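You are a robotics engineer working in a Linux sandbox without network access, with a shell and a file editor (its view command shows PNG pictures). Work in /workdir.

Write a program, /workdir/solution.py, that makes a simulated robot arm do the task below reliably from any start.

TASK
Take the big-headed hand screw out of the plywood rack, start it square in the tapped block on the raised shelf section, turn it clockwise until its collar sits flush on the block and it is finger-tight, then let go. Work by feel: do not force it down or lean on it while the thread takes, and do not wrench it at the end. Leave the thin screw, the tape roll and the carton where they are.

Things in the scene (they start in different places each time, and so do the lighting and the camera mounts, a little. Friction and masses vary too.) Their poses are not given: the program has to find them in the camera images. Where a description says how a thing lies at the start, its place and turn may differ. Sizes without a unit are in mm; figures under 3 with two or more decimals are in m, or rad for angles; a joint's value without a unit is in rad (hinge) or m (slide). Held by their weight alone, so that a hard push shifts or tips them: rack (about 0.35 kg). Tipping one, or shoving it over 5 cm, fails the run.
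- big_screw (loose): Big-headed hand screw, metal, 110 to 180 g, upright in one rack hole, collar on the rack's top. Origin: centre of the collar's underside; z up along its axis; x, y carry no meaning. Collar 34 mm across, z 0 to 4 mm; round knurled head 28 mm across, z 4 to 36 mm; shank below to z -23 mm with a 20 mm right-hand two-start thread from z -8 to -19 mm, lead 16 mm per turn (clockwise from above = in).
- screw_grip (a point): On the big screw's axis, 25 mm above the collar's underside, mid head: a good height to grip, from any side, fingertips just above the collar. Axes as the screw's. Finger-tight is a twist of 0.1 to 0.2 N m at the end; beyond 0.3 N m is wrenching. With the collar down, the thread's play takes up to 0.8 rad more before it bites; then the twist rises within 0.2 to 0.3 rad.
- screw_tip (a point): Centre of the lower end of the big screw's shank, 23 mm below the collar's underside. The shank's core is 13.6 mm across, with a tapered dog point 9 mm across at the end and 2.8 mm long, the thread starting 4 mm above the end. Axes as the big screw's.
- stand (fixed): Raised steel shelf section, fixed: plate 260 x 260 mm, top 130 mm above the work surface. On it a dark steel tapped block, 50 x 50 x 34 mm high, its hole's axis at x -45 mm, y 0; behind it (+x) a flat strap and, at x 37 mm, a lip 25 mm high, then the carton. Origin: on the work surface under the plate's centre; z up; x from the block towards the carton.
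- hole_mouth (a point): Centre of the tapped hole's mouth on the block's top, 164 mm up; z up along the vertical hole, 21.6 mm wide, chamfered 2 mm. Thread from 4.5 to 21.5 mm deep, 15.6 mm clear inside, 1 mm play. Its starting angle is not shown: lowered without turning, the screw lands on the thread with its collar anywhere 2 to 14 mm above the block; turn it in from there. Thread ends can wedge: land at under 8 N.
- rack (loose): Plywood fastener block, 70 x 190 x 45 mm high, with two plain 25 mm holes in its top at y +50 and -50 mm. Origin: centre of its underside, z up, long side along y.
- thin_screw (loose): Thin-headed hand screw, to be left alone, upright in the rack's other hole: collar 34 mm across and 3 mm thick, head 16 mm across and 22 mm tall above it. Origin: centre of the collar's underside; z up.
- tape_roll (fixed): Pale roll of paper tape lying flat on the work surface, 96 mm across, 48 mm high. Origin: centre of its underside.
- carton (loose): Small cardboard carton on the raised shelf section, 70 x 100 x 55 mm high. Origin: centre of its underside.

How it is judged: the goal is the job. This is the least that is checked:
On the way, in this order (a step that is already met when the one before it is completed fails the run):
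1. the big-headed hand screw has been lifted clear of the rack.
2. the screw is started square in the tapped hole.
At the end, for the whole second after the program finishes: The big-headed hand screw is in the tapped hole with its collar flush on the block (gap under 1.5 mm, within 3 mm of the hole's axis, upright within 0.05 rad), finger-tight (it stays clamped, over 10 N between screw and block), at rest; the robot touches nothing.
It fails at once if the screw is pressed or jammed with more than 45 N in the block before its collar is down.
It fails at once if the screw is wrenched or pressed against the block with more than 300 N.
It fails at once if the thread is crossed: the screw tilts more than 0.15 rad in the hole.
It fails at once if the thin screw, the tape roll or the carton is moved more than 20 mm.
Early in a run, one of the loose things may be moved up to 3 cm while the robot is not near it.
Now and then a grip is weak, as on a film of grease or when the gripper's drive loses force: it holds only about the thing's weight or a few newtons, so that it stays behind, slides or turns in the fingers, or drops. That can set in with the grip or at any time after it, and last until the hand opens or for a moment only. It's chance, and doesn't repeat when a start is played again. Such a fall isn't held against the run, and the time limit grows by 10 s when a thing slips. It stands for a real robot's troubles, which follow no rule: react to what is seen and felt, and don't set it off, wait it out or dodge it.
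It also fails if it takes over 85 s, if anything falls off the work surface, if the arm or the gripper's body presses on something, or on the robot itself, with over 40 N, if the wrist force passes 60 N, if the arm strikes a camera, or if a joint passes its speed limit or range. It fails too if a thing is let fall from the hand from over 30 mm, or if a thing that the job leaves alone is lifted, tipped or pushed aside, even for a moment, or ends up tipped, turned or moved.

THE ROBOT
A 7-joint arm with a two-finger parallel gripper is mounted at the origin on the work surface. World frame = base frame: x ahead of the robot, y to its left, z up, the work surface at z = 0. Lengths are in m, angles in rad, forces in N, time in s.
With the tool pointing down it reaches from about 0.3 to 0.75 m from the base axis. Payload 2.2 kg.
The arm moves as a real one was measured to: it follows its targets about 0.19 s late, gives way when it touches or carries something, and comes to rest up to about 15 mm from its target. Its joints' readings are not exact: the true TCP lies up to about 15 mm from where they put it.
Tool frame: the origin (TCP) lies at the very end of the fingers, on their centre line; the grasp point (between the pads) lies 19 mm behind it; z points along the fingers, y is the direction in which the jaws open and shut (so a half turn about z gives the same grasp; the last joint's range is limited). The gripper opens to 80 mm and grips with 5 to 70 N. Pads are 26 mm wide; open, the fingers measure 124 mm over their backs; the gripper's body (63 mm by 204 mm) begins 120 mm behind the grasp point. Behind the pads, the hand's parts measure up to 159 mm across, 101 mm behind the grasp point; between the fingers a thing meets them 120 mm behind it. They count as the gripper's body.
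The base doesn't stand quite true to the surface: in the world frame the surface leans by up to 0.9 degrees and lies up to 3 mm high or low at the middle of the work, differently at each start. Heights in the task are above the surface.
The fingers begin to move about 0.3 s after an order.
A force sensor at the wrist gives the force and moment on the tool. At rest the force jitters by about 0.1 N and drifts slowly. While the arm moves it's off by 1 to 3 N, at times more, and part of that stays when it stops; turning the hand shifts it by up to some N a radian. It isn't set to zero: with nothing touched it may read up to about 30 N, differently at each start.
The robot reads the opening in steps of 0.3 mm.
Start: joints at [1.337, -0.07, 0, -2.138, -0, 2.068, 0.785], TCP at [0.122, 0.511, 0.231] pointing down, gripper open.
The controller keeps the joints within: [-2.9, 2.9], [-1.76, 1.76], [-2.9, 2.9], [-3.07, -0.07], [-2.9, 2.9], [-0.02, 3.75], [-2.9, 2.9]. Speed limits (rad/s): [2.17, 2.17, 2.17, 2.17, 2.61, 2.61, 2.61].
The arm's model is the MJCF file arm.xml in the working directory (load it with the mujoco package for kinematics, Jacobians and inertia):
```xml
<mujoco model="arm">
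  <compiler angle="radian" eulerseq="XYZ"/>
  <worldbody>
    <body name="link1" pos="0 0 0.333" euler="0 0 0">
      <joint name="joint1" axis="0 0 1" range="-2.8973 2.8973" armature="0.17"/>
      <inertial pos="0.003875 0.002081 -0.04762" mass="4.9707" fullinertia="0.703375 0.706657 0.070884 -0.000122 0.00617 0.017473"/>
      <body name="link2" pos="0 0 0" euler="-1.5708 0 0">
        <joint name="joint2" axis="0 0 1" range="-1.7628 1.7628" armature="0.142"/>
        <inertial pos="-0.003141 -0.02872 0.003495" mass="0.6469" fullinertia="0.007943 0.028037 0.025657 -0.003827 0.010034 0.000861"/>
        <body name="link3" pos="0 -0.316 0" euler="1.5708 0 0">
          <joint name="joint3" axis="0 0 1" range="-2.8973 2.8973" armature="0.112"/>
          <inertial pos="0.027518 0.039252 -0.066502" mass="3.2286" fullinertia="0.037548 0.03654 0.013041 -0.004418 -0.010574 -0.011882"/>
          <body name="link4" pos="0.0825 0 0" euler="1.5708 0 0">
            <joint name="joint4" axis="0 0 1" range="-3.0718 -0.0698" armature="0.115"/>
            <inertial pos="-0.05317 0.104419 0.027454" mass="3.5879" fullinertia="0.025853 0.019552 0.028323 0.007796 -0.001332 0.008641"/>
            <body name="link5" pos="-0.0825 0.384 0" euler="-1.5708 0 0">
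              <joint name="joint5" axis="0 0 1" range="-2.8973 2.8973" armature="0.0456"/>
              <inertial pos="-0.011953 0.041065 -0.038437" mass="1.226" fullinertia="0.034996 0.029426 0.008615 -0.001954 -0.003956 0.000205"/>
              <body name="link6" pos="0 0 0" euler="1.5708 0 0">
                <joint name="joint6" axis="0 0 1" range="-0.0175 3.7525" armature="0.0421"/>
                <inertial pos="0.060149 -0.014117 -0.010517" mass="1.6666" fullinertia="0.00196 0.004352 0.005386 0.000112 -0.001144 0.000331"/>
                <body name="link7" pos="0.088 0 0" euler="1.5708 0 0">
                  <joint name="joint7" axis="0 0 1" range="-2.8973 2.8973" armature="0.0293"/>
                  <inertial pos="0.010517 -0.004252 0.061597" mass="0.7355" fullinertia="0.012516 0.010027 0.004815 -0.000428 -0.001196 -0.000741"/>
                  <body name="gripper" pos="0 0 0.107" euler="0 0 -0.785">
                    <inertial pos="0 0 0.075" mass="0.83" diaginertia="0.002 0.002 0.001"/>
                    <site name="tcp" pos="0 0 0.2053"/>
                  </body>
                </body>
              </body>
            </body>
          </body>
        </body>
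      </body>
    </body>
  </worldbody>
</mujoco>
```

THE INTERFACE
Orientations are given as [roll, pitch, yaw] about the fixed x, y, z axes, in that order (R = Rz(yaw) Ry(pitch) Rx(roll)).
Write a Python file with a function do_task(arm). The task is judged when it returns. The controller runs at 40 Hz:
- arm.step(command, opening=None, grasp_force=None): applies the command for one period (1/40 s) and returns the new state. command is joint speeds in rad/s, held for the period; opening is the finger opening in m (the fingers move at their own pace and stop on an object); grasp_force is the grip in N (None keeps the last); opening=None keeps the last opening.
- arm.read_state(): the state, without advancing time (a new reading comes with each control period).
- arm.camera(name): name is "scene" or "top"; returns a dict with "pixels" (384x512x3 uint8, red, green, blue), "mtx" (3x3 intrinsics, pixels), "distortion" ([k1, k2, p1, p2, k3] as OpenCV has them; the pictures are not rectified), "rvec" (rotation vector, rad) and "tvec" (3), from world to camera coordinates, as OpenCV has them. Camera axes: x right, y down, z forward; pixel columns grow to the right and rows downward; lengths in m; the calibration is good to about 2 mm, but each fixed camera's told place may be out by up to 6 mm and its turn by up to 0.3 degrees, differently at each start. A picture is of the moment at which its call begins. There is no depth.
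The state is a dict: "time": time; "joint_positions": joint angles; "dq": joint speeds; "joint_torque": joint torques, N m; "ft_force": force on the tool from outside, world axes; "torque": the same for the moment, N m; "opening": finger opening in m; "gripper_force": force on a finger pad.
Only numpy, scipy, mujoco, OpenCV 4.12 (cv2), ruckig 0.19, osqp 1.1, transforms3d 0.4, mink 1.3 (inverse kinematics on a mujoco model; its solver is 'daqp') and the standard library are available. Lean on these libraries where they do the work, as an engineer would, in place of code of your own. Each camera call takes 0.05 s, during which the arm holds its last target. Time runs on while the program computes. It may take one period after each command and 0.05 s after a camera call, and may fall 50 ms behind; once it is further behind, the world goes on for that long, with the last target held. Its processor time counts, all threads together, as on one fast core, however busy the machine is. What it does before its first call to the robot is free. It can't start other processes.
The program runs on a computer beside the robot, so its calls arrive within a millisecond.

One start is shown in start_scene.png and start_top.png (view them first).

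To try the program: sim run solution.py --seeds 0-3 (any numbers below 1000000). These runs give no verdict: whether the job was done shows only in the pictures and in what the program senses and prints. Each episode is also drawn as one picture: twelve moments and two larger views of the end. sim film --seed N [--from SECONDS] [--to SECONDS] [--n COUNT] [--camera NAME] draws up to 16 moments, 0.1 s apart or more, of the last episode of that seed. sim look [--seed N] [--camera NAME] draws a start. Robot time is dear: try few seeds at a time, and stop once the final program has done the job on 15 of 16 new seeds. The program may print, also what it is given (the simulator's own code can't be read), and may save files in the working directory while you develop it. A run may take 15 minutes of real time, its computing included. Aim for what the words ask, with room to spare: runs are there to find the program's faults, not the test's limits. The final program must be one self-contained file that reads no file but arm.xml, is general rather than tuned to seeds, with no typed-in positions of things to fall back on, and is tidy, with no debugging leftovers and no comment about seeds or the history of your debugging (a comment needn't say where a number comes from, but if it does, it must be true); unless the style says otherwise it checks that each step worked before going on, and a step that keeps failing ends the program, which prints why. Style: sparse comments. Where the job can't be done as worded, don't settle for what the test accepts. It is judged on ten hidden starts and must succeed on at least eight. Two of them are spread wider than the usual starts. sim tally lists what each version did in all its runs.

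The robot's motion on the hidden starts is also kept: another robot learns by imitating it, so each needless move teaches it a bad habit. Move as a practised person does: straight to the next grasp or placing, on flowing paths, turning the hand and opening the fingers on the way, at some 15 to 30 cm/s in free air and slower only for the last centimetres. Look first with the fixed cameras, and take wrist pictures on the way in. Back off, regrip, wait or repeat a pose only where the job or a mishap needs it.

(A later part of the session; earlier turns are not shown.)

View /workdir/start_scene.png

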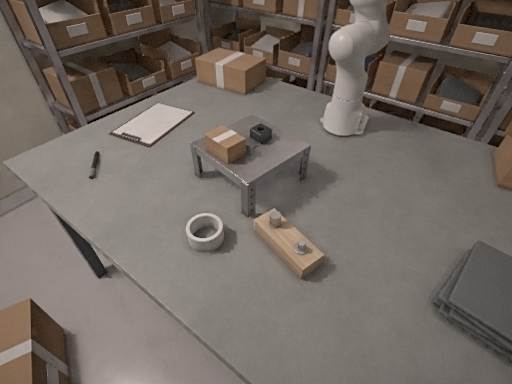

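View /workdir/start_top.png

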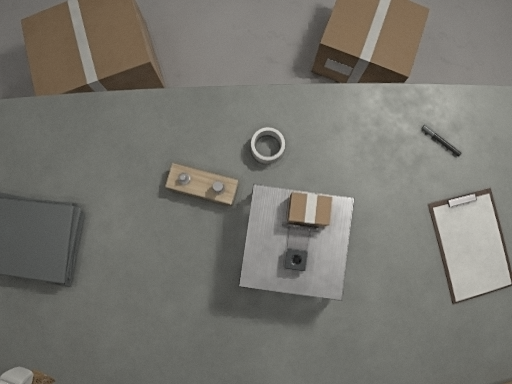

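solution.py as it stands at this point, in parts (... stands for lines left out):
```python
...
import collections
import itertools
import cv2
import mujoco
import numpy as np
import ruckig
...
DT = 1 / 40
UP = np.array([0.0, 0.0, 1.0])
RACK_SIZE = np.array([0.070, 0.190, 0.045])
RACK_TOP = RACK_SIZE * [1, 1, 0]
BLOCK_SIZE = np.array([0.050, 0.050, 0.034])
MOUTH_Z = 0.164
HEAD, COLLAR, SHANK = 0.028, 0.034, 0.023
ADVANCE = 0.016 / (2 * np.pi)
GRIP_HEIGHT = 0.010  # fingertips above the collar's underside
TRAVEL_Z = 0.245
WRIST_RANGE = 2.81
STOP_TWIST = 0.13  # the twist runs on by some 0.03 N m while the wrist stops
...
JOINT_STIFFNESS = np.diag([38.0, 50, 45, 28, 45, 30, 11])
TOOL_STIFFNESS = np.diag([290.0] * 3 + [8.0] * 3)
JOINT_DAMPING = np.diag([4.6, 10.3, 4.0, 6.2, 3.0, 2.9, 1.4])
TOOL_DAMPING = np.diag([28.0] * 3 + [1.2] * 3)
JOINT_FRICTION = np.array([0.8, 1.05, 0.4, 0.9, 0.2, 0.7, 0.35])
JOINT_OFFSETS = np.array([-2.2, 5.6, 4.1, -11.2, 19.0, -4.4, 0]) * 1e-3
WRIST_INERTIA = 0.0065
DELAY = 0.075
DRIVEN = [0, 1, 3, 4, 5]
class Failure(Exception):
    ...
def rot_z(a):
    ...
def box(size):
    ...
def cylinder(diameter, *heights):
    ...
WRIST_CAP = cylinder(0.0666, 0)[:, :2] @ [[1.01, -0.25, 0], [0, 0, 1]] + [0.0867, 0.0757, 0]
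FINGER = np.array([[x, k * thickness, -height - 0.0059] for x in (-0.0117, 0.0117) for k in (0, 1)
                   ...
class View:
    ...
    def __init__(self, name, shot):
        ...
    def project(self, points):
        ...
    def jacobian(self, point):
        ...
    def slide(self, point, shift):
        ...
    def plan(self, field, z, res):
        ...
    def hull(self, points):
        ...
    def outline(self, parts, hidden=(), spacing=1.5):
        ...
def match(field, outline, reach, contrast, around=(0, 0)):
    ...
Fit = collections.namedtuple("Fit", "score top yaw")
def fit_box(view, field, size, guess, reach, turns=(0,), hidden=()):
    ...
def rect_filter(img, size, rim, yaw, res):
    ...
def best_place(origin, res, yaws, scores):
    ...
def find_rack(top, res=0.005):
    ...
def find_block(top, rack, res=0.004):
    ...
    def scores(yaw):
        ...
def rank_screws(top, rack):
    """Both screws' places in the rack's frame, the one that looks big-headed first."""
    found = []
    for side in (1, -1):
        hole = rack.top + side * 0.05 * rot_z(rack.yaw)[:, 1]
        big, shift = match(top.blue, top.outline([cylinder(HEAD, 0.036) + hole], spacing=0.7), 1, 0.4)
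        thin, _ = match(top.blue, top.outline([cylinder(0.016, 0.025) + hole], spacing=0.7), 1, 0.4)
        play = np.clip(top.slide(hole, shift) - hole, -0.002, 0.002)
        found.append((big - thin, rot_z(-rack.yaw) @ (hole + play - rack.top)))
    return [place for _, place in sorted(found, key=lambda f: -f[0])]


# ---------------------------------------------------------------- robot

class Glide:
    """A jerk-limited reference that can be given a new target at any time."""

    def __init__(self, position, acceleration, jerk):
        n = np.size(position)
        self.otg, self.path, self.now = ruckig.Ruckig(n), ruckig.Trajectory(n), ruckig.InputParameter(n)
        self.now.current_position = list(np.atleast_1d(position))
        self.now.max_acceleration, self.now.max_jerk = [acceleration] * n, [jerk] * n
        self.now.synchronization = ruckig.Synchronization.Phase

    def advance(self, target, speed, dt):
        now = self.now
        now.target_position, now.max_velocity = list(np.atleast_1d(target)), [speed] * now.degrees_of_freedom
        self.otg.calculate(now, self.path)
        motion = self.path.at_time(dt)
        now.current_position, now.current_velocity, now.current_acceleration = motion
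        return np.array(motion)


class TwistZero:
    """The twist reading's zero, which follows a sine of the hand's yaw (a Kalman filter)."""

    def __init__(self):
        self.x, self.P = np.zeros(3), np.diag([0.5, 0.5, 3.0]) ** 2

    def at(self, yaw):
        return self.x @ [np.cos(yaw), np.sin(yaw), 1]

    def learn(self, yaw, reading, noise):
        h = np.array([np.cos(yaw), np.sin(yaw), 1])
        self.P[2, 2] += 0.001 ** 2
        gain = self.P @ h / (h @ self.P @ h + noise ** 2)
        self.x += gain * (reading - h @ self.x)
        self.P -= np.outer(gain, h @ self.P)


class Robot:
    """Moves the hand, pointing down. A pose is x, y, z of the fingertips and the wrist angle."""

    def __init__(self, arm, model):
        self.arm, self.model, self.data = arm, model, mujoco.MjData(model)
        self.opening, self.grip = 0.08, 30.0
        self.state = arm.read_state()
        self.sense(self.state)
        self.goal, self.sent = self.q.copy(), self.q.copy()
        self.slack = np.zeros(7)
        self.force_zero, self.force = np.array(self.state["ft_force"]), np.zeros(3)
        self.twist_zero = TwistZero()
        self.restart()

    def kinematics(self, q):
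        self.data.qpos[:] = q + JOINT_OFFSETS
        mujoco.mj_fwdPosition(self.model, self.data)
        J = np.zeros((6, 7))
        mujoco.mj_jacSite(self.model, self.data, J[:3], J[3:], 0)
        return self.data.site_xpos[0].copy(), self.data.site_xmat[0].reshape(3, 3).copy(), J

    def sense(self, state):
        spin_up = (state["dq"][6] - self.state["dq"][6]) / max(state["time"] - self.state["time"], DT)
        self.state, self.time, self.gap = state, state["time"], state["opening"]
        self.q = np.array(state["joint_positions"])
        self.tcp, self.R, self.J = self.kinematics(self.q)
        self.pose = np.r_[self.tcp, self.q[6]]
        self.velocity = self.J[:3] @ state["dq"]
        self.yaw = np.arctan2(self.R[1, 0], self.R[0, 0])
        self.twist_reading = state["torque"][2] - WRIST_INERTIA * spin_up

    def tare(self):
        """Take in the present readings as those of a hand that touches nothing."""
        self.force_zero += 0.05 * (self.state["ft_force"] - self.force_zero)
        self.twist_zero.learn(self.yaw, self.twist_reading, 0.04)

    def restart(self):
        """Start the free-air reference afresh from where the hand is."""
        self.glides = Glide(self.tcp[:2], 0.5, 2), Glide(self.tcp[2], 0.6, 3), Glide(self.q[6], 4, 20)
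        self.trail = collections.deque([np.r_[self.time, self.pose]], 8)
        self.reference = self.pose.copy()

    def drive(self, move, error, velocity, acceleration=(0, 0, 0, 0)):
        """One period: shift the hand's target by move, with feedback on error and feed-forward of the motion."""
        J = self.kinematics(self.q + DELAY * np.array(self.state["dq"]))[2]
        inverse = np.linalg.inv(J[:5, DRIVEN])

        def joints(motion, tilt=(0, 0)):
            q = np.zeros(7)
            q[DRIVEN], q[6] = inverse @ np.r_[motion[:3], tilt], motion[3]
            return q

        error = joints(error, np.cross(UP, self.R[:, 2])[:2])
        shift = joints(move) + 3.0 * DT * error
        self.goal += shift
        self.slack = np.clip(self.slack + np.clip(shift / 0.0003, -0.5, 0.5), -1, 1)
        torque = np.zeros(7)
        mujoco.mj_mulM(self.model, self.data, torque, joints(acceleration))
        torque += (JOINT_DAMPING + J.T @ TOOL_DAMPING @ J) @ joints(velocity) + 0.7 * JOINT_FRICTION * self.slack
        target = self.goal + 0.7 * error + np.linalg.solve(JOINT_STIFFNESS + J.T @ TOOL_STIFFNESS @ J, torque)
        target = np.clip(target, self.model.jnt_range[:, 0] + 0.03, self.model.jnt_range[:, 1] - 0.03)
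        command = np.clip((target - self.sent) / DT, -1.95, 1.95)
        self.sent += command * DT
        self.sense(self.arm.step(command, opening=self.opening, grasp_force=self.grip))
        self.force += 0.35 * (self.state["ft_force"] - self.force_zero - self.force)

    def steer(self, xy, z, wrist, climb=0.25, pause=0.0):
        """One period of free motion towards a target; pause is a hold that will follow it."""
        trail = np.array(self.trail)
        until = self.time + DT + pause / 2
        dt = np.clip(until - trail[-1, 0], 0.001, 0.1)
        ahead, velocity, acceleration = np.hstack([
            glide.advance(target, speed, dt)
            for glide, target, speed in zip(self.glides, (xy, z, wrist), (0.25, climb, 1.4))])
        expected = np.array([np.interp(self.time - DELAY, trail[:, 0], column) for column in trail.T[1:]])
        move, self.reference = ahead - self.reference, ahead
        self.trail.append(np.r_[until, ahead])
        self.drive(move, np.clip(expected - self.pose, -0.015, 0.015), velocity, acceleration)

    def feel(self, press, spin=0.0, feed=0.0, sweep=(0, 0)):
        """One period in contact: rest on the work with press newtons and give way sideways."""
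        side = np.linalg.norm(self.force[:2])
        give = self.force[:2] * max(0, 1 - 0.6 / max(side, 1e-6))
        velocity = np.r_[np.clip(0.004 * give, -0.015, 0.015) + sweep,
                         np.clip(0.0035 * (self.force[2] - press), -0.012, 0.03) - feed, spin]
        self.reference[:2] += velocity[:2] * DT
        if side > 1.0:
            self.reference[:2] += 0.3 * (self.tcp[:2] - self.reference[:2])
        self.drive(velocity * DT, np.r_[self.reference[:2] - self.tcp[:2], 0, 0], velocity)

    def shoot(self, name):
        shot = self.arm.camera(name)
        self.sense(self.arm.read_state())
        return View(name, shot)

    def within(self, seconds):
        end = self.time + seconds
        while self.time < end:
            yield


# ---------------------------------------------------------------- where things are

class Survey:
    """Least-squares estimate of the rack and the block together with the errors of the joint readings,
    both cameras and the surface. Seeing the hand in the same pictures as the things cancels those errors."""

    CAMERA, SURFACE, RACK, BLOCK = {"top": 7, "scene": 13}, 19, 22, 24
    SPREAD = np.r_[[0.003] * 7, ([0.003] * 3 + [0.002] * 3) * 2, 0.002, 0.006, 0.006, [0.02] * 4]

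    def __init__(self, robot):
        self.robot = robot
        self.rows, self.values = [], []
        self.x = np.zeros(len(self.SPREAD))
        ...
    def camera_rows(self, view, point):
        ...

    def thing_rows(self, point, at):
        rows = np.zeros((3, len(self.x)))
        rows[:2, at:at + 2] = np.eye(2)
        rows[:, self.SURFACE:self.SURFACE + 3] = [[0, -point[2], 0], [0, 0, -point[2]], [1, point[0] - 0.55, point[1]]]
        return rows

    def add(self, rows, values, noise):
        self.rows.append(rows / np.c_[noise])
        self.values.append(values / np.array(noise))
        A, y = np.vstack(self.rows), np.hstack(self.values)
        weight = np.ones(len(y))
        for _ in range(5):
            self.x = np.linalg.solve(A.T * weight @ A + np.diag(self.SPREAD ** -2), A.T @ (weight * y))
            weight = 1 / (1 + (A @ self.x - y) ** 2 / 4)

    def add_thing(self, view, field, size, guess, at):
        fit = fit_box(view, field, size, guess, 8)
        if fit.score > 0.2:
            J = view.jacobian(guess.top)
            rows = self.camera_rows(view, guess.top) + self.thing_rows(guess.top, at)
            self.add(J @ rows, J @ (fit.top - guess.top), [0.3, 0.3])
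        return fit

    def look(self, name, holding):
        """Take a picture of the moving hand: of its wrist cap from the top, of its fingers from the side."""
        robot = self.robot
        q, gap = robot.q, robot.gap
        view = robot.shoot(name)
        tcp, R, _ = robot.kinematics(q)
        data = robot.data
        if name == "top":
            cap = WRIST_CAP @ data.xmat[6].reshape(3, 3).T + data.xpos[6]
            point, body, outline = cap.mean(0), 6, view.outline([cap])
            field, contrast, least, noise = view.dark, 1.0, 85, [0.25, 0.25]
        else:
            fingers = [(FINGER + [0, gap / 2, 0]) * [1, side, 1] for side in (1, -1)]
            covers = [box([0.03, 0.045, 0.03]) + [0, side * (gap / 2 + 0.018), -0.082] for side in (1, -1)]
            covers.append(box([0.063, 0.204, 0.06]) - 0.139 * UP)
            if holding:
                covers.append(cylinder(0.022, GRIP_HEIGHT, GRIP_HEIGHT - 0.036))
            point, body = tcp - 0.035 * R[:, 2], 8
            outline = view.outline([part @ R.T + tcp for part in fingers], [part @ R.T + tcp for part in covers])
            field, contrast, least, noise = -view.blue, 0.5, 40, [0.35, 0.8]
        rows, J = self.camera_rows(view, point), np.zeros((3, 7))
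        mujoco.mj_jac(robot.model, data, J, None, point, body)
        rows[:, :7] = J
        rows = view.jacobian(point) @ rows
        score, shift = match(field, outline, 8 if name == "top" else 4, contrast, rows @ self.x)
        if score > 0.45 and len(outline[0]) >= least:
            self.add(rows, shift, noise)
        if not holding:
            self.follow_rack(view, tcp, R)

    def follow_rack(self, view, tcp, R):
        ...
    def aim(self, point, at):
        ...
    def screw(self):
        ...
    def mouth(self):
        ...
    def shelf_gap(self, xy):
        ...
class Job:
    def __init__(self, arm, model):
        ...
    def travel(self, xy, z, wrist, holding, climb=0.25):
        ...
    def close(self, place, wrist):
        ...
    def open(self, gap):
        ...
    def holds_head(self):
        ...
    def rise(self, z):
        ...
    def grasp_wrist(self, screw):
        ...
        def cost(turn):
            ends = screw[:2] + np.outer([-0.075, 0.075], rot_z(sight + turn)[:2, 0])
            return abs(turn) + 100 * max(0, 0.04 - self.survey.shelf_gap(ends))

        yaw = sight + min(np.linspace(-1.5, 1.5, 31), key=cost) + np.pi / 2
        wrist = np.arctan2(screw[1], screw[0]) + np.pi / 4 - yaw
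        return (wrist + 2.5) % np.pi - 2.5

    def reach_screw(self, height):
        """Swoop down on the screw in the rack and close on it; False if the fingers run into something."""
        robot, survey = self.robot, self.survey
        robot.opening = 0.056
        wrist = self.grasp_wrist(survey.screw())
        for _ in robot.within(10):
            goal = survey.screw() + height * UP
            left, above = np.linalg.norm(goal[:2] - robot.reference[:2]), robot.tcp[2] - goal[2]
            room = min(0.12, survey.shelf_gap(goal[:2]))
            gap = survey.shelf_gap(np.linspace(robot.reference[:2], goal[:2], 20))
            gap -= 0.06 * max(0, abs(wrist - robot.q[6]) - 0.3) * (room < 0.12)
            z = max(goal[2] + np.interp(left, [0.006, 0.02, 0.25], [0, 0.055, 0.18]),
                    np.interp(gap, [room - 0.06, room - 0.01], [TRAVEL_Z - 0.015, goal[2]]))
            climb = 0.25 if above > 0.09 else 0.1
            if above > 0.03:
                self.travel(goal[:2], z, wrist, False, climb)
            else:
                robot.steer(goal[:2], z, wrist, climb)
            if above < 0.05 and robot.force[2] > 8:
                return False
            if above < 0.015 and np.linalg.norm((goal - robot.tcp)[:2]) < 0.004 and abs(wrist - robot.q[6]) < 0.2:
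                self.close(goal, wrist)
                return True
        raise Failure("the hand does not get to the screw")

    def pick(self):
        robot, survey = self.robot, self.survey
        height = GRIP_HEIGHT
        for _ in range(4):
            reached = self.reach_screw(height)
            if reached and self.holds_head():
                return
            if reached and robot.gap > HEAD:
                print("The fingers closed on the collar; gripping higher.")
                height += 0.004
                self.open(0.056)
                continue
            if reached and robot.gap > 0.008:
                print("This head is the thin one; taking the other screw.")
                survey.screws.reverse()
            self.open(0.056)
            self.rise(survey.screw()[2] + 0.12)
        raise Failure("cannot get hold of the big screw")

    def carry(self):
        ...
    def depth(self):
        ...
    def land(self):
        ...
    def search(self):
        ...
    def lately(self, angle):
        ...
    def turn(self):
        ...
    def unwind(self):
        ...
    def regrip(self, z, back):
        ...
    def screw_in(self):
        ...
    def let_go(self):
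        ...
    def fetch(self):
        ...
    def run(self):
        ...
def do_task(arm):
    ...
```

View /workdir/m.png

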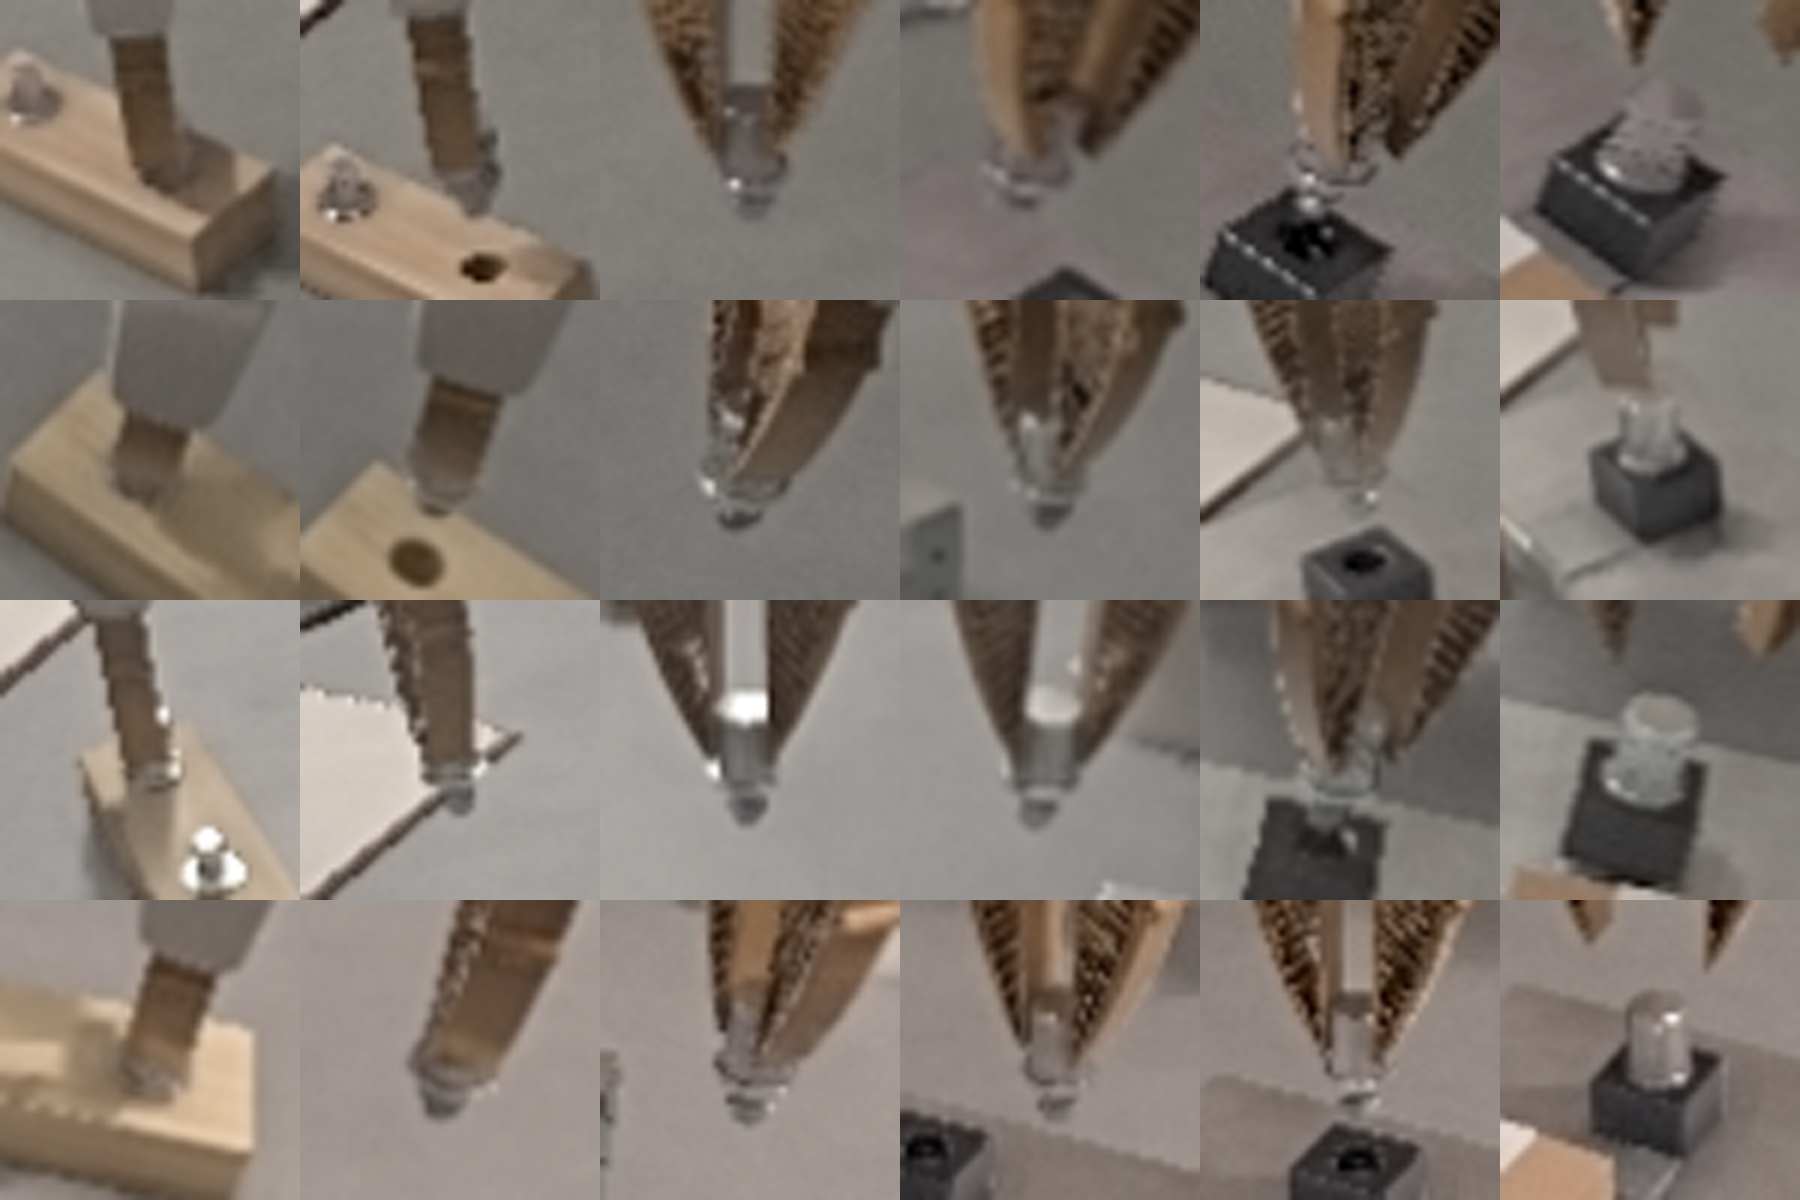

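```bash
cd /workdir; cat > replay.py <<'E'
import pickle,sys,glob,numpy as np,cv2
import solution as So
from solution import *
np.set_printoptions(precision=1,suppress=True,linewidth=200)
class Fake:
    def __init__(s,S): s.S=S; s.i=0
    def read_state(s): return s.S[min(s.i,len(s.S)-1)][1]
    def camera(s,n): assert s.S[s.i][0]==n; s.i+=1; return s.S[s.i-1][2]
model=mujoco.MjModel.from_xml_path('arm.xml')
def replay(nm,verbose=False):
    L,S=pickle.load(open('log/'+nm+'.pkl','rb')); a=Fake(S); rb=Robot(a,model); sv=Survey(rb); tiles=[]
    if verbose: print(sv.rack,sv.block,sv.screws[0]*1e3,sv.rack_at_first)
    for n,st,sh,ph in S[2:-2]:
        if ph not in('reach_screw','carry'): break
        rb.sense(st); k=len(sv.rows); sv.look(n,ph=='carry')
        if verbose:
            v=View(n,sh); f=fit_box(v,v.red,RACK_TOP,sv.rack_at_first[n],6)
            print('%.1f'%st['time'],n,ph,(sv.values[-1]-sv.rows[-1]@sv.x) if len(sv.rows)>k else 'none',sv.screw()*1e3,sv.mouth()*1e3,'rack %.2f'%f.score,(f.top-sv.rack_at_first[n].top)*1e3)
    return L,S,sv
if __name__=='__main__':
    L,S,sv=replay(sys.argv[1],True); print([(v-r@sv.x) for r,v in zip(sv.rows[:4],sv.values)]); t=[]
    for n,st,sh,ph in S[:2]+[s for s in S if s[0]=='scene' and s[3]=='reach_screw'][-3:]:
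        v=View(n,sh); f=sv.rack_at_first[n]; h=f.top+rot_z(f.yaw)@sv.screws[0]; uv=v.project(h)[0].round(); w=60;ff=6
        im=cv2.resize(cv2.getRectSubPix(sh['pixels'],(w+1,w+1),tuple(uv))[...,::-1],None,fx=ff,fy=ff,interpolation=cv2.INTER_CUBIC)
        for q in np.vstack([v.outline([box(RACK_TOP)@rot_z(f.yaw).T+f.top])[0],v.outline([cylinder(.028,.036)+h])[0]]): cv2.circle(im,tuple(((q-uv+w/2+.5)*ff).astype(int)),1,(0,0,255),-1)
        t.append(im)
    cv2.imwrite('m.png',np.hstack(t))
E
python replay.py 0.457_0.276
```

View /workdir/m.png

```text
Fit(score=0.6920242309570312, top=array([ 0.6, -0.3,  0. ]), yaw=np.float64(0.04)) Fit(score=0.6749181747436523, top=array([0.5, 0.3, 0.2]), yaw=np.float64(-0.32999999999999996)) [ 0.5 48.6  0. ] {'top': Fit(score=0.6920242309570312, top=array([ 0.6, -0.3,  0. ]), yaw=np.float64(0.04)), 'scene': Fit(score=0.515316367149353, top=array([ 0.6, -0.3,  0. ]), yaw=np.float64(0.04))}
0.2 scene reach_screw none [ 555.1 -229.1   42.7] [457.  274.1 165.9] rack 0.50 [ 0.  -0.9  0. ]
0.5 top reach_screw none [ 555.1 -229.1   42.7] [457.  274.1 165.9] rack 0.71 [0. 0. 0.]
0.8 scene reach_screw none [ 555.1 -229.1   42.7] [457.  274.1 165.9] rack 0.51 [ 0.  -0.9  0. ]
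1.1 top reach_screw none [ 555.1 -229.1   42.7] [457.  274.1 165.9] rack 0.71 [0. 0. 0.]
1.4 scene reach_screw none [ 555.1 -229.1   42.7] [457.  274.1 165.9] rack 0.51 [ 0.  -0.9  0. ]
1.7 top reach_screw none [ 555.1 -229.1   42.7] [457.  274.1 165.9] rack 0.71 [0. 0. 0.]
2.0 scene reach_screw none [ 555.1 -229.1   42.7] [457.  274.1 165.9] rack 0.51 [ 0.  -0.9  0. ]
2.3 top reach_screw none [ 555.1 -229.1   42.7] [457.  274.1 165.9] rack 0.71 [0. 0. 0.]
2.6 scene reach_screw [ 0.7 -0.2] [ 557.7 -234.6   42.6] [459.4 268.6 165.9] rack 0.51 [ 0.  -0.9  0. ]
2.9 top reach_screw none [ 557.4 -234.9   42.5] [459.1 268.3 165.8] rack 0.70 [ 0.  -0.3  0. ]
3.2 scene reach_screw [ 1.1 -0.4] [ 559.5 -235.3   43.2] [461.  268.2 166.5] rack 0.51 [ 0.  -0.9  0. ]
3.5 top reach_screw none [ 559.4 -235.5   43.2] [460.9 268.  166.5] rack 0.05 [-20.1   4.2   0. ]
3.8 scene reach_screw none [ 559.4 -235.5   43.2] [460.9 268.  166.5] rack 0.50 [ 0.  -0.9  0. ]
4.1 top reach_screw none [ 559.5 -235.5   43.1] [461.  268.  166.4] rack 0.15 [-20.   -2.4   0. ]
5.2 scene carry none [ 559.5 -235.5   43.1] [461.  268.  166.5] rack 0.36 [ 0.4 -1.4  0. ]
5.5 top carry none [ 559.4 -235.5   43.2] [460.9 268.  166.5] rack 0.12 [-4.1 15.8  0. ]
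5.8 scene carry none [ 559.3 -235.4   43.2] [460.8 268.1 166.6] rack 0.45 [ 0.2 -1.1  0. ]
6.1 top carry none [ 559.4 -235.3   43.2] [460.9 268.2 166.6] rack 0.10 [ 4.2 -0.   0. ]
6.4 scene carry none [ 559.7 -235.1   43.2] [461.2 268.4 166.6] rack 0.55 [-0.2 -0.6  0. ]
6.7 top carry none [ 560.  -234.9   43.2] [461.5 268.6 166.6] rack 0.26 [-0.6  0.   0. ]
7.0 scene carry [-7.9 -1.3] [ 559.8 -233.9   42.4] [461.4 269.5 165.7] rack 0.55 [-0.2 -0.6  0. ]
7.3 top carry none [ 559.9 -233.7   42.4] [461.5 269.7 165.7] rack 0.71 [0. 0. 0.]
7.6 scene carry [-0.8 -0.9] [ 556.7 -227.3   42.6] [458.4 276.1 165.8] rack 0.55 [-0.2 -0.6  0. ]
7.9 top carry none [ 556.4 -227.2   42.6] [458.1 276.2 165.8] rack 0.71 [0. 0. 0.]
8.2 scene carry [ 0.8 -5.9] [ 559.4 -234.5   40.5] [461.2 268.6 163.5] rack 0.54 [ 0.  -0.9  0. ]
8.5 top carry [ 0.1 -0.3] [ 554.7 -231.1   40.6] [455.9 273.  163.3] rack 0.71 [0. 0. 0.]
8.8 scene carry [0.1 0.7] [ 553.8 -230.5   40.8] [455.1 273.3 163.7] rack 0.55 [-0.2 -0.6  0. ]
9.1 top carry none [ 553.8 -230.5   40.8] [455.1 273.3 163.7] rack 0.71 [0. 0. 0.]
9.4 scene carry [ 0.2 -0. ] [ 553.7 -230.5   40.7] [455.1 273.2 163.6] rack 0.54 [ 0.  -0.9  0. ]
[array([0.3, 0.3]), array([-0.6,  0. ]), array([0.1, 1. ]), array([-0.4, -0.2])]
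```

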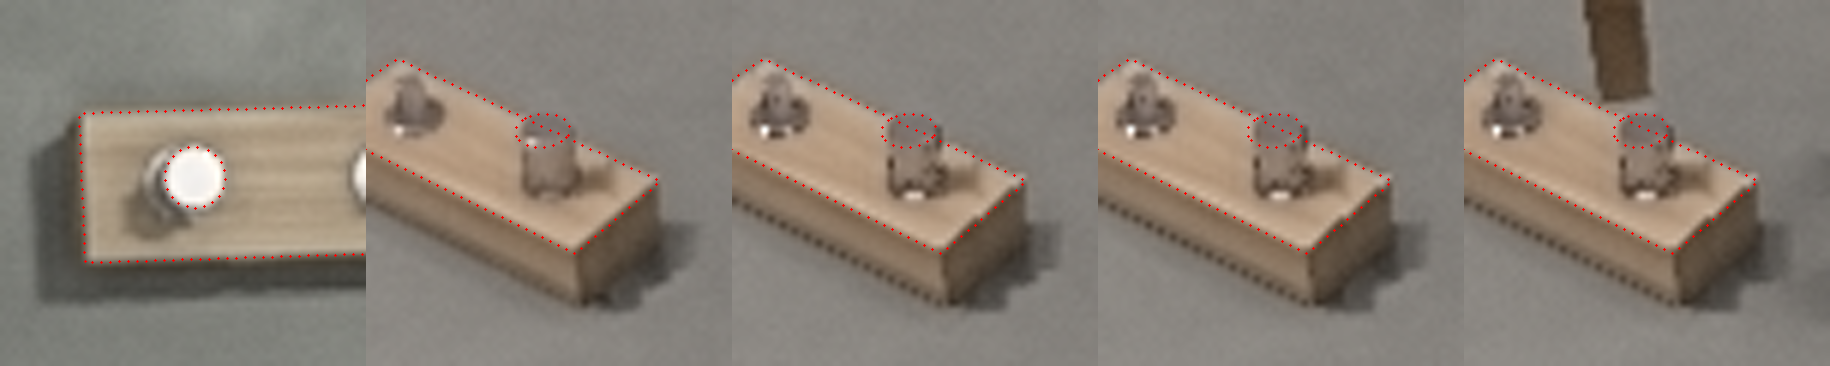

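```bash
cd /workdir; cat > sc.py <<'E'
from replay import *
_m=So.match; rec=[]
def m(field,outline,reach,contrast,around=(0,0)):
    r=_m(field,outline,reach,contrast,around)
    if sys._getframe(1).f_code.co_name=='look': rec.append((r[0],len(outline[0]),r[1],outline,sys._getframe(1).f_locals['rows']))
    return r
So.match=m
for f in sorted(glob.glob('log/*')):
    rec.clear(); L,S,sv=replay(f[4:-4]); print(f)
    for o in (0,1): print('   ',' '.join('%.2f/%d/%.1f'%(s,n,np.linalg.norm(d-rows@sv.x)) for s,n,d,_,rows in rec[o::2] if n>12))
    if sys.argv[1] in f:
        t=[]
        for (s,n,d,o,rows),(nm,st,sh,ph) in zip(rec,S[2:]):
            if n<12: continue
            uv=o[0].mean(0).round(); w=74;ff=4
            im=cv2.resize(cv2.getRectSubPix(sh['pixels'],(w+1,w+1),tuple(uv))[...,::-1],None,fx=ff,fy=ff,interpolation=cv2.INTER_CUBIC)
            for q in o[0]+d: cv2.circle(im,tuple(((q-uv+w/2+.5)*ff).astype(int)),1,(0,0,255),-1)
            cv2.putText(im,'%.2f'%s,(5,20),0,.7,(0,255,0),2); t.append(im)
        t+=[t[0]*0]*(-len(t)%6); cv2.imwrite('m.png',np.vstack([np.hstack(t[i:i+6]) for i in range(0,len(t),6)]))
E
python sc.py 0.457
```

View /workdir/m.png

```text
log/0.381_-0.179.pkl
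    0.57/37/5.3 0.57/92/0.2 0.73/54/0.3 0.40/19/3.4 0.72/22/2.6 0.57/39/1.5 0.41/58/4.3 0.37/53/2.3
    0.74/16/0.8 0.54/86/0.2 0.61/79/0.3 0.64/70/0.4 0.63/75/0.3 0.61/90/0.3 0.58/96/0.1 0.60/96/0.2 0.62/91/0.0
log/0.413_-0.315.pkl
    0.52/24/3.6 0.58/100/0.2 0.50/86/0.4 0.56/26/0.4 0.37/16/1.8 0.62/14/2.8 0.69/41/0.7 0.64/63/0.1 0.64/60/0.4 0.68/36/0.3 0.65/33/0.2
    0.77/40/0.8 0.64/81/0.1 0.62/72/0.2 0.64/68/0.5 0.62/72/0.3 0.58/86/0.3 0.58/93/0.4 0.56/95/0.2 0.55/91/0.1 0.57/84/0.1
log/0.457_0.276.pkl
    0.31/50/4.0 0.37/88/5.1 0.35/82/1.2 0.63/78/2.2 0.76/44/2.9 0.87/22/1.0 0.84/38/1.2 0.72/64/0.8 0.73/67/1.3 0.77/44/6.3 0.72/42/0.6 0.66/42/0.1
    0.34/66/2.9 0.37/96/1.6 0.39/93/1.9 0.52/79/1.4 0.57/73/1.3 0.60/70/1.5 0.58/81/1.7 0.36/91/2.1 0.39/94/2.1 0.43/92/1.8 0.52/86/0.1 0.52/84/0.2
log/0.466_0.245.pkl
    0.52/21/0.9 0.49/54/0.5 0.31/83/2.0 0.52/78/0.4 0.74/74/0.5 0.49/68/0.3 0.87/29/0.4 0.85/18/1.4 0.91/29/0.3 0.75/56/0.4 0.89/62/0.7 0.79/65/0.4 0.68/64/0.4 0.68/40/5.3
    0.67/27/1.9 0.58/98/0.9 0.58/96/0.9 0.62/85/0.6 0.61/72/0.7 0.67/67/0.8 0.67/72/0.8 0.63/85/0.3 0.62/93/0.4 0.60/97/0.5 0.63/95/0.4 0.57/90/0.1
log/0.470_-0.153.pkl
    0.38/35/4.1 0.50/54/6.1 0.70/92/0.5 0.84/55/0.4 0.76/22/0.3 0.87/40/0.5 0.70/57/0.6 0.77/59/0.5 0.63/55/1.4
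    0.66/52/0.5 0.54/76/0.3 0.60/71/0.5 0.57/69/0.5 0.54/80/0.2 0.52/91/0.1 0.53/95/0.1 0.53/94/0.1 0.54/89/0.1
log/0.475_-0.300.pkl
    0.46/20/4.6 0.37/54/0.8 0.67/93/0.2 0.88/39/0.4 0.90/41/0.6 0.55/61/1.1 0.54/63/2.3 0.73/38/0.9 0.71/35/1.2
    0.63/86/0.1 0.67/77/0.4 0.68/73/0.5 0.66/86/0.2 0.66/95/0.2 0.70/96/0.1 0.68/91/0.1 0.71/84/0.3
log/0.524_0.151.pkl
    0.41/26/0.4 0.36/53/2.9 0.54/85/0.2 0.78/80/0.1 0.80/76/0.1 0.92/46/0.1 0.90/23/0.5 0.94/39/0.2 0.89/64/0.4 0.52/66/0.5 0.55/62/1.2
    0.64/82/0.4 0.59/96/0.1 0.55/93/0.0 0.60/78/0.4 0.63/70/0.8 0.63/69/0.7 0.59/80/0.5 0.55/91/0.1 0.56/94/0.0 0.60/92/0.2
log/0.525_-0.080.pkl
    0.44/34/3.8 0.64/96/0.2 0.86/49/0.1 0.74/22/1.2 0.87/26/1.9 0.87/41/0.8 0.74/62/2.0 0.87/57/0.3
    0.58/83/0.3 0.61/77/0.2 0.66/70/0.5 0.65/75/0.6 0.64/89/0.1 0.65/94/0.2 0.65/93/0.2 0.64/88/0.2
log/0.537_0.246.pkl
    0.48/38/0.3 0.49/52/0.3 0.60/76/0.5 0.76/78/0.1 0.93/77/0.3 0.91/38/0.5 0.78/22/0.2 0.90/30/1.5 0.88/62/0.3 0.80/74/0.6 0.69/64/0.6 0.73/57/0.3
    0.69/91/0.1 0.69/94/0.1 0.72/88/0.1 0.73/74/0.1 0.75/67/0.2 0.73/72/0.1 0.68/84/0.3 0.71/89/0.2 0.73/89/0.1 0.72/85/0.1
log/0.545_-0.113.pkl
    0.51/26/2.9 0.68/92/0.3 0.89/77/0.6 0.74/22/0.5 0.86/39/1.7 0.83/57/2.1 0.89/59/0.5
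    0.59/89/0.1 0.65/85/0.1 0.69/74/0.3 0.70/72/0.2 0.66/84/0.1 0.66/92/0.2 0.67/93/0.2 0.69/89/0.1
log/0.562_-0.224.pkl
    0.59/17/0.9 0.61/94/0.5 0.76/60/0.5 0.68/20/1.8 0.82/13/4.3 0.71/37/0.9 0.66/55/0.3 0.85/57/0.1 0.79/36/0.0
    0.63/87/0.1 0.67/82/0.5 0.69/74/1.1 0.72/71/1.2 0.66/83/0.5 0.63/91/0.1 0.60/92/0.3 0.58/88/0.2 0.60/83/0.0
log/0.563_0.150.pkl
    0.43/45/5.7 0.47/86/0.6 0.57/80/0.5 0.63/75/0.5 0.64/41/0.5 0.75/17/0.6 0.72/36/0.4 0.68/62/0.6 0.67/67/1.1 0.79/64/1.1
    0.56/56/0.6 0.58/93/0.1 0.65/80/0.3 0.66/74/0.5 0.69/72/0.5 0.67/84/0.2 0.62/94/0.1 0.60/94/0.1 0.58/89/0.1
log/0.564_0.196.pkl
    0.46/52/0.8 0.43/78/0.5 0.56/53/1.8 0.91/48/1.3 0.89/46/0.5 0.88/25/1.5 0.79/29/3.9 0.72/58/0.5 0.86/69/0.7 0.87/61/0.2
    0.60/14/1.6 0.46/91/0.3 0.52/91/1.2 0.64/83/1.2 0.73/70/1.0 0.72/75/1.0 0.67/88/0.4 0.58/89/1.3 0.64/85/0.4
log/0.569_-0.142.pkl
    0.47/27/5.1 0.22/88/2.3 0.35/53/0.7 0.28/22/1.9 0.33/27/2.6 0.40/41/1.2 0.53/63/0.1 0.59/58/0.0
    0.77/16/1.3 0.59/90/0.1 0.64/82/0.4 0.65/73/0.8 0.64/78/0.6 0.61/92/0.1 0.60/94/0.1 0.61/90/0.1
log/0.584_0.243.pkl
    0.58/45/0.7 0.30/85/4.5 0.82/80/0.9 0.59/76/0.8 0.60/27/0.3 0.69/37/1.0 0.55/64/1.8 0.71/67/1.4 0.75/64/0.6
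    0.56/92/0.1 0.60/95/0.4 0.64/87/0.7 0.65/74/0.7 0.69/70/0.8 0.63/82/0.4 0.61/90/0.3 0.61/90/0.5 0.56/87/0.1
log/0.635_0.246.pkl
    0.24/15/5.2 0.55/53/1.2 0.36/83/0.1 0.86/78/0.1 0.58/74/0.1 0.77/44/0.7 0.72/22/0.3 0.68/29/0.7 0.74/58/2.4 0.75/62/1.0 0.77/65/1.4 0.83/61/0.3
    0.66/47/0.7 0.59/100/0.1 0.63/97/0.1 0.70/82/0.3 0.70/70/0.3 0.70/75/0.2 0.66/89/0.1 0.65/93/0.2 0.66/92/0.0 0.64/87/0.0 0.65/82/0.1
```

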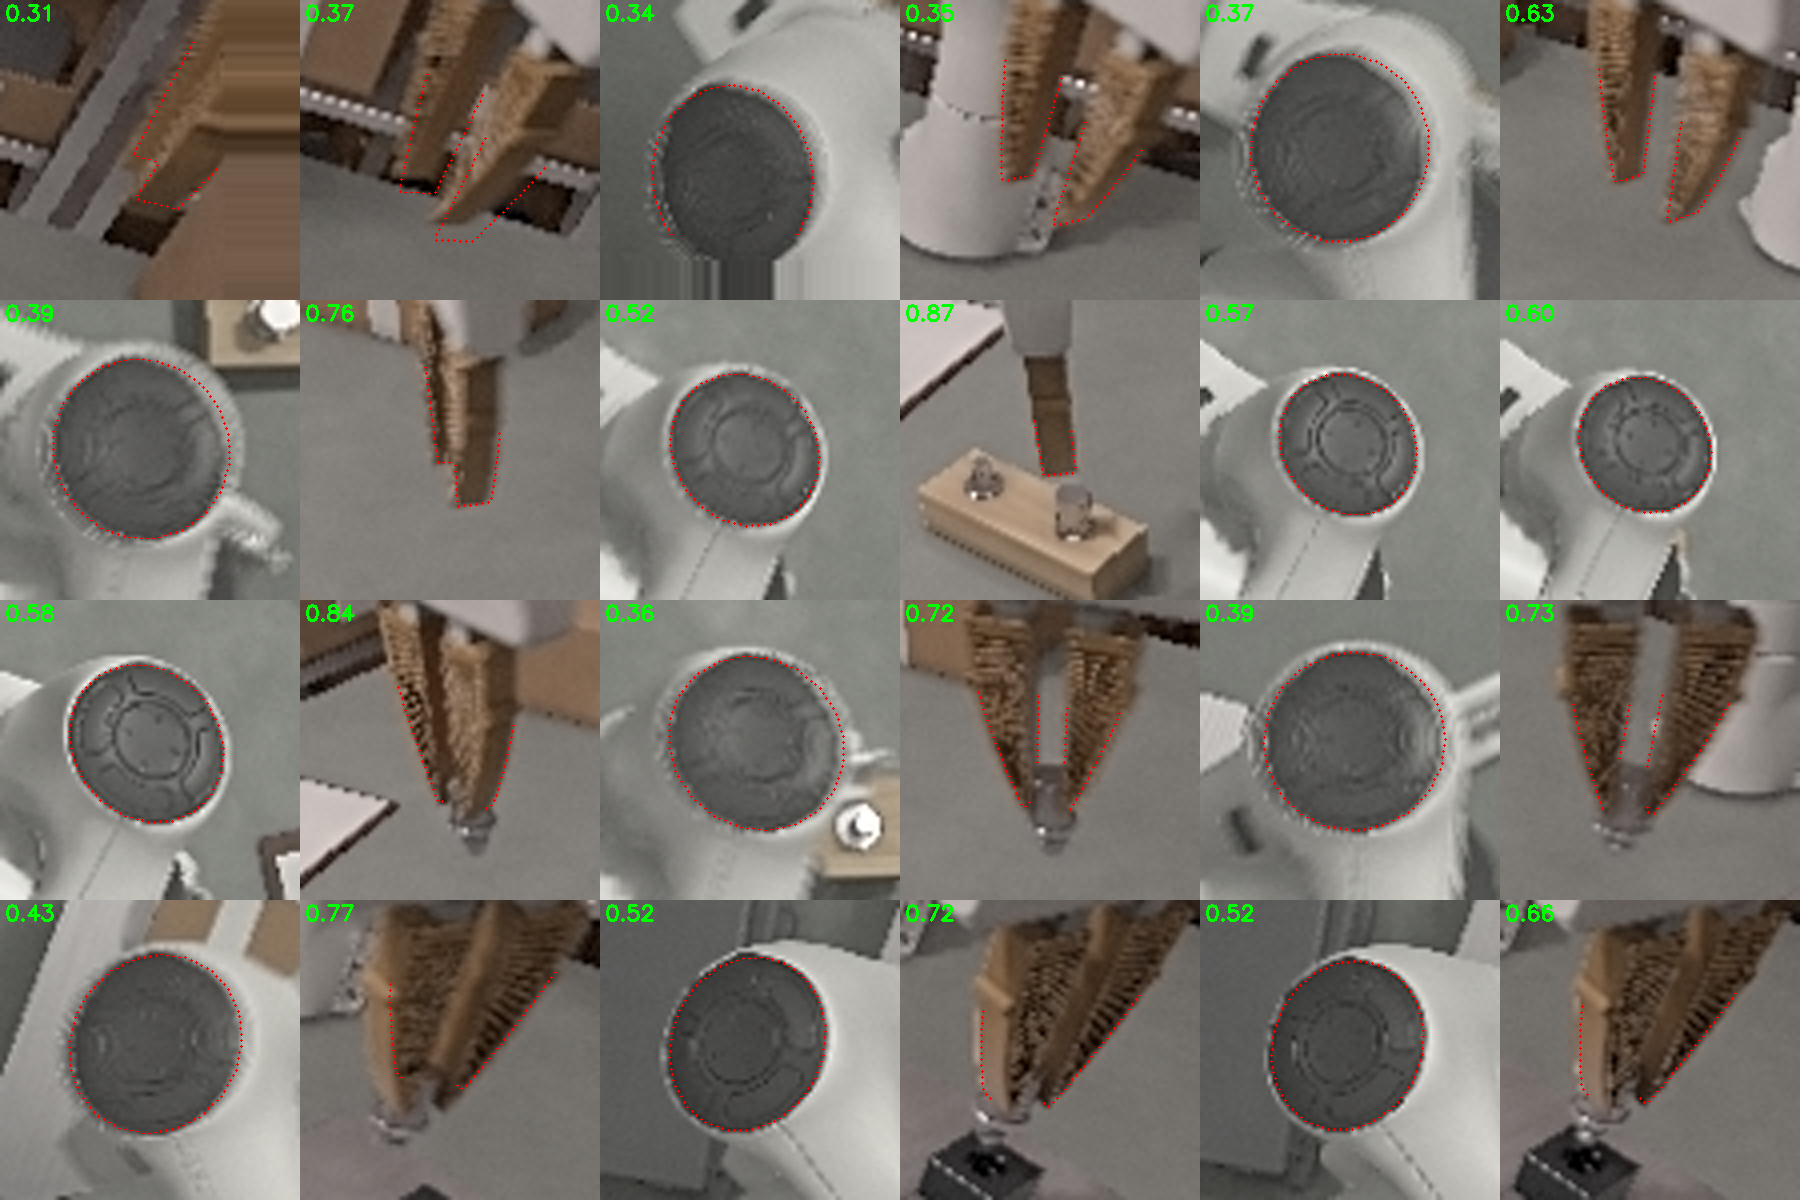

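```bash
cd /workdir; python - <<'E'
s=open('solution.py').read()
s=s.replace('''    CAMERA, SURFACE, RACK, BLOCK = {"top": 7, "scene": 13}, 19, 22, 24
    SPREAD = np.r_[[0.003] * 7, ([0.003] * 3 + [0.002] * 3) * 2, 0.002, 0.006, 0.006, [0.02] * 4]''','''    # Unknowns: joint offsets; per camera its place, turn and exposure lag; surface height and slope; rack; block.
    CAMERA, SURFACE, RACK, BLOCK = {"top": 7, "scene": 14}, 21, 24, 26
    SPREAD = np.r_[[0.002] * 7, ([0.003] * 3 + [0.002] * 3 + [0.008]) * 2, 0.002, 0.006, 0.006, [0.02] * 4]''')
s=s.replace('''    def add(self, rows, values, noise):
        self.rows.append(rows / np.c_[noise])
        self.values.append(values / np.array(noise))''','''    def add(self, rows, values, covariance):
        whiten = np.linalg.inv(np.linalg.cholesky(covariance))
        self.rows.append(whiten @ rows)
        self.values.append(whiten @ values)''')
s=s.replace("J @ (fit.top - guess.top), [0.3, 0.3])","J @ (fit.top - guess.top), 0.3 ** 2 * np.eye(2))")
s=s.replace("q, gap = robot.q, robot.gap","q, dq, gap = robot.q, robot.state[\"dq\"], robot.gap")
s=s.replace("field, contrast, least, noise = view.dark, 1.0, 85, [0.25, 0.25]","field, reach, least, noise = view.dark, 8, 60, 0.18")
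s=s.replace("field, contrast, least, noise = -view.blue, 0.5, 40, [0.35, 0.8]","field, reach, least, noise = -view.blue, 4, 18, 0.35")
a=s.index("        rows[:, :7] = J\n"); b=s.index("        if not holding:\n            self.follow")
s=s[:a]+'''        lag = self.CAMERA[name] + 6
        rows[:, :7], rows[:, lag] = J, -J @ dq
        rows = view.jacobian(point) @ rows
        score, shift = match(field, outline, reach, 0.5, rows @ self.x)
        normals = outline[1]
        if score > 0.5 and len(normals) >= least:
            grip = normals.T @ normals / len(normals) + 0.001 * np.eye(2)
            blur = 0.004 * rows[:, lag]
            self.add(rows, shift, noise ** 2 * np.linalg.inv(grip) + np.outer(blur, blur))
'''+s[b:]
s=s.replace("grip = normals.T","support = normals.T").replace("inv(grip)","inv(support)")
open('solution.py','w').write(s)
E
cat > ev.py <<'E'
from replay import *
E=[]
for f in sorted(glob.glob('log/*')):
    L,S,sv=replay(f[4:-4]); T=[]
    for l in L:
        if l['ph']=='turn': T.append(l)
        elif T: break
    if len(T)<60: continue
    T=T[30:]; A=np.vstack([np.c_[np.eye(2),rot_z(l['yaw'])[:2,:2]] for l in T]); y=np.hstack([l['pose'][:2] for l in T])
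    c=np.linalg.solve(A.T@A+np.diag([0,0,5,5.]),A.T@y); e=(c[:2]-sv.mouth()[:2])*1e3; z=(T[-1]['pose'][2]-sv.mouth()[2])*1e3
    g=[l for l in L if l['ph']=='reach_screw'][-1]; sv.robot.sense(g); d=rot_z(-g['yaw'])@(g['pose'][:3]-sv.screw())*1e3
    print(f,'hole err',e,'z %.1f'%(z-d[2]),'orbit',c[2:]*1e3,'pred',d[:2],'n',len(sv.rows)-4,'lag',sv.x[[13,20]]*1e3); E.append([*e,z-d[2]])
E=np.array(E); print(E.mean(0),E.std(0))
E
python ev.py
```

```text
log/0.381_-0.179.pkl hole err [2.3 0.8] z -2.3 orbit [-1.1  0.4] pred [-0.3 -1.9] n 13 lag [-0.1 -2.3]
log/0.413_-0.315.pkl hole err [0.9 0.3] z 0.5 orbit [0.1 0.2] pred [1.5 1.3] n 18 lag [-0.1  0.6]
log/0.457_0.276.pkl hole err [ 0.3 -1.8] z 2.4 orbit [-1.7  0. ] pred [-5.5 -1.3] n 21 lag [11.2 13. ]
log/0.466_0.245.pkl hole err [ 1.8 -0.3] z 1.0 orbit [-1.4 -0.2] pred [-2.6 -0. ] n 22 lag [3.6 2.5]
log/0.470_-0.153.pkl hole err [0.4 0.5] z -0.9 orbit [ 0.5 -0.4] pred [0.2 0.2] n 16 lag [-0.6  1.9]
log/0.475_-0.300.pkl hole err [ 1.4 -1.3] z -1.3 orbit [-0.2 -0.2] pred [-0.  -1.3] n 15 lag [-0.7  0.2]
log/0.524_0.151.pkl hole err [1.9 0.4] z -1.1 orbit [-0.5  0.1] pred [-1.1 -1.8] n 19 lag [-0.7  0. ]
log/0.525_-0.080.pkl hole err [2. 0.] z 0.1 orbit [0.5 0.2] pred [ 0.9 -4.4] n 15 lag [ 3.9 -2.8]
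log/0.537_0.246.pkl hole err [1.6 0.2] z -1.1 orbit [-1.5  0.1] pred [-1.5  1. ] n 20 lag [-0.4 -0.2]
log/0.545_-0.113.pkl hole err [-0.1  0.1] z -2.9 orbit [-0.4 -0. ] pred [-0.6 -2.3] n 15 lag [-0.8  0.1]
log/0.562_-0.224.pkl hole err [ 0.  -0.2] z 0.2 orbit [ 0.8 -0.1] pred [ 0.5 -1.3] n 16 lag [-1.   3.8]
log/0.563_0.150.pkl hole err [ 0.6 -0.3] z -1.1 orbit [ 0.3 -0.3] pred [-0.4  0. ] n 15 lag [ 0.4 -0.4]
log/0.564_0.196.pkl hole err [1.6 0.9] z -0.9 orbit [-1.4  0.2] pred [-2.  -0.8] n 16 lag [ 7.  10.8]
log/0.569_-0.142.pkl hole err [0.2 1.9] z -2.2 orbit [-0.9 -0.1] pred [ 0.5 -1.2] n 9 lag [0.6 1.2]
log/0.584_0.243.pkl hole err [ 1.  -0.1] z 1.1 orbit [0.4 0.2] pred [-2.1  0.1] n 17 lag [3.4 3.3]
log/0.635_0.246.pkl hole err [ 1.5 -0. ] z 1.0 orbit [0.6 0.3] pred [-0.5 -0.9] n 20 lag [-0.4  1.5]
[ 1.1  0.1 -0.5] [0.7 0.8 1.4]
```

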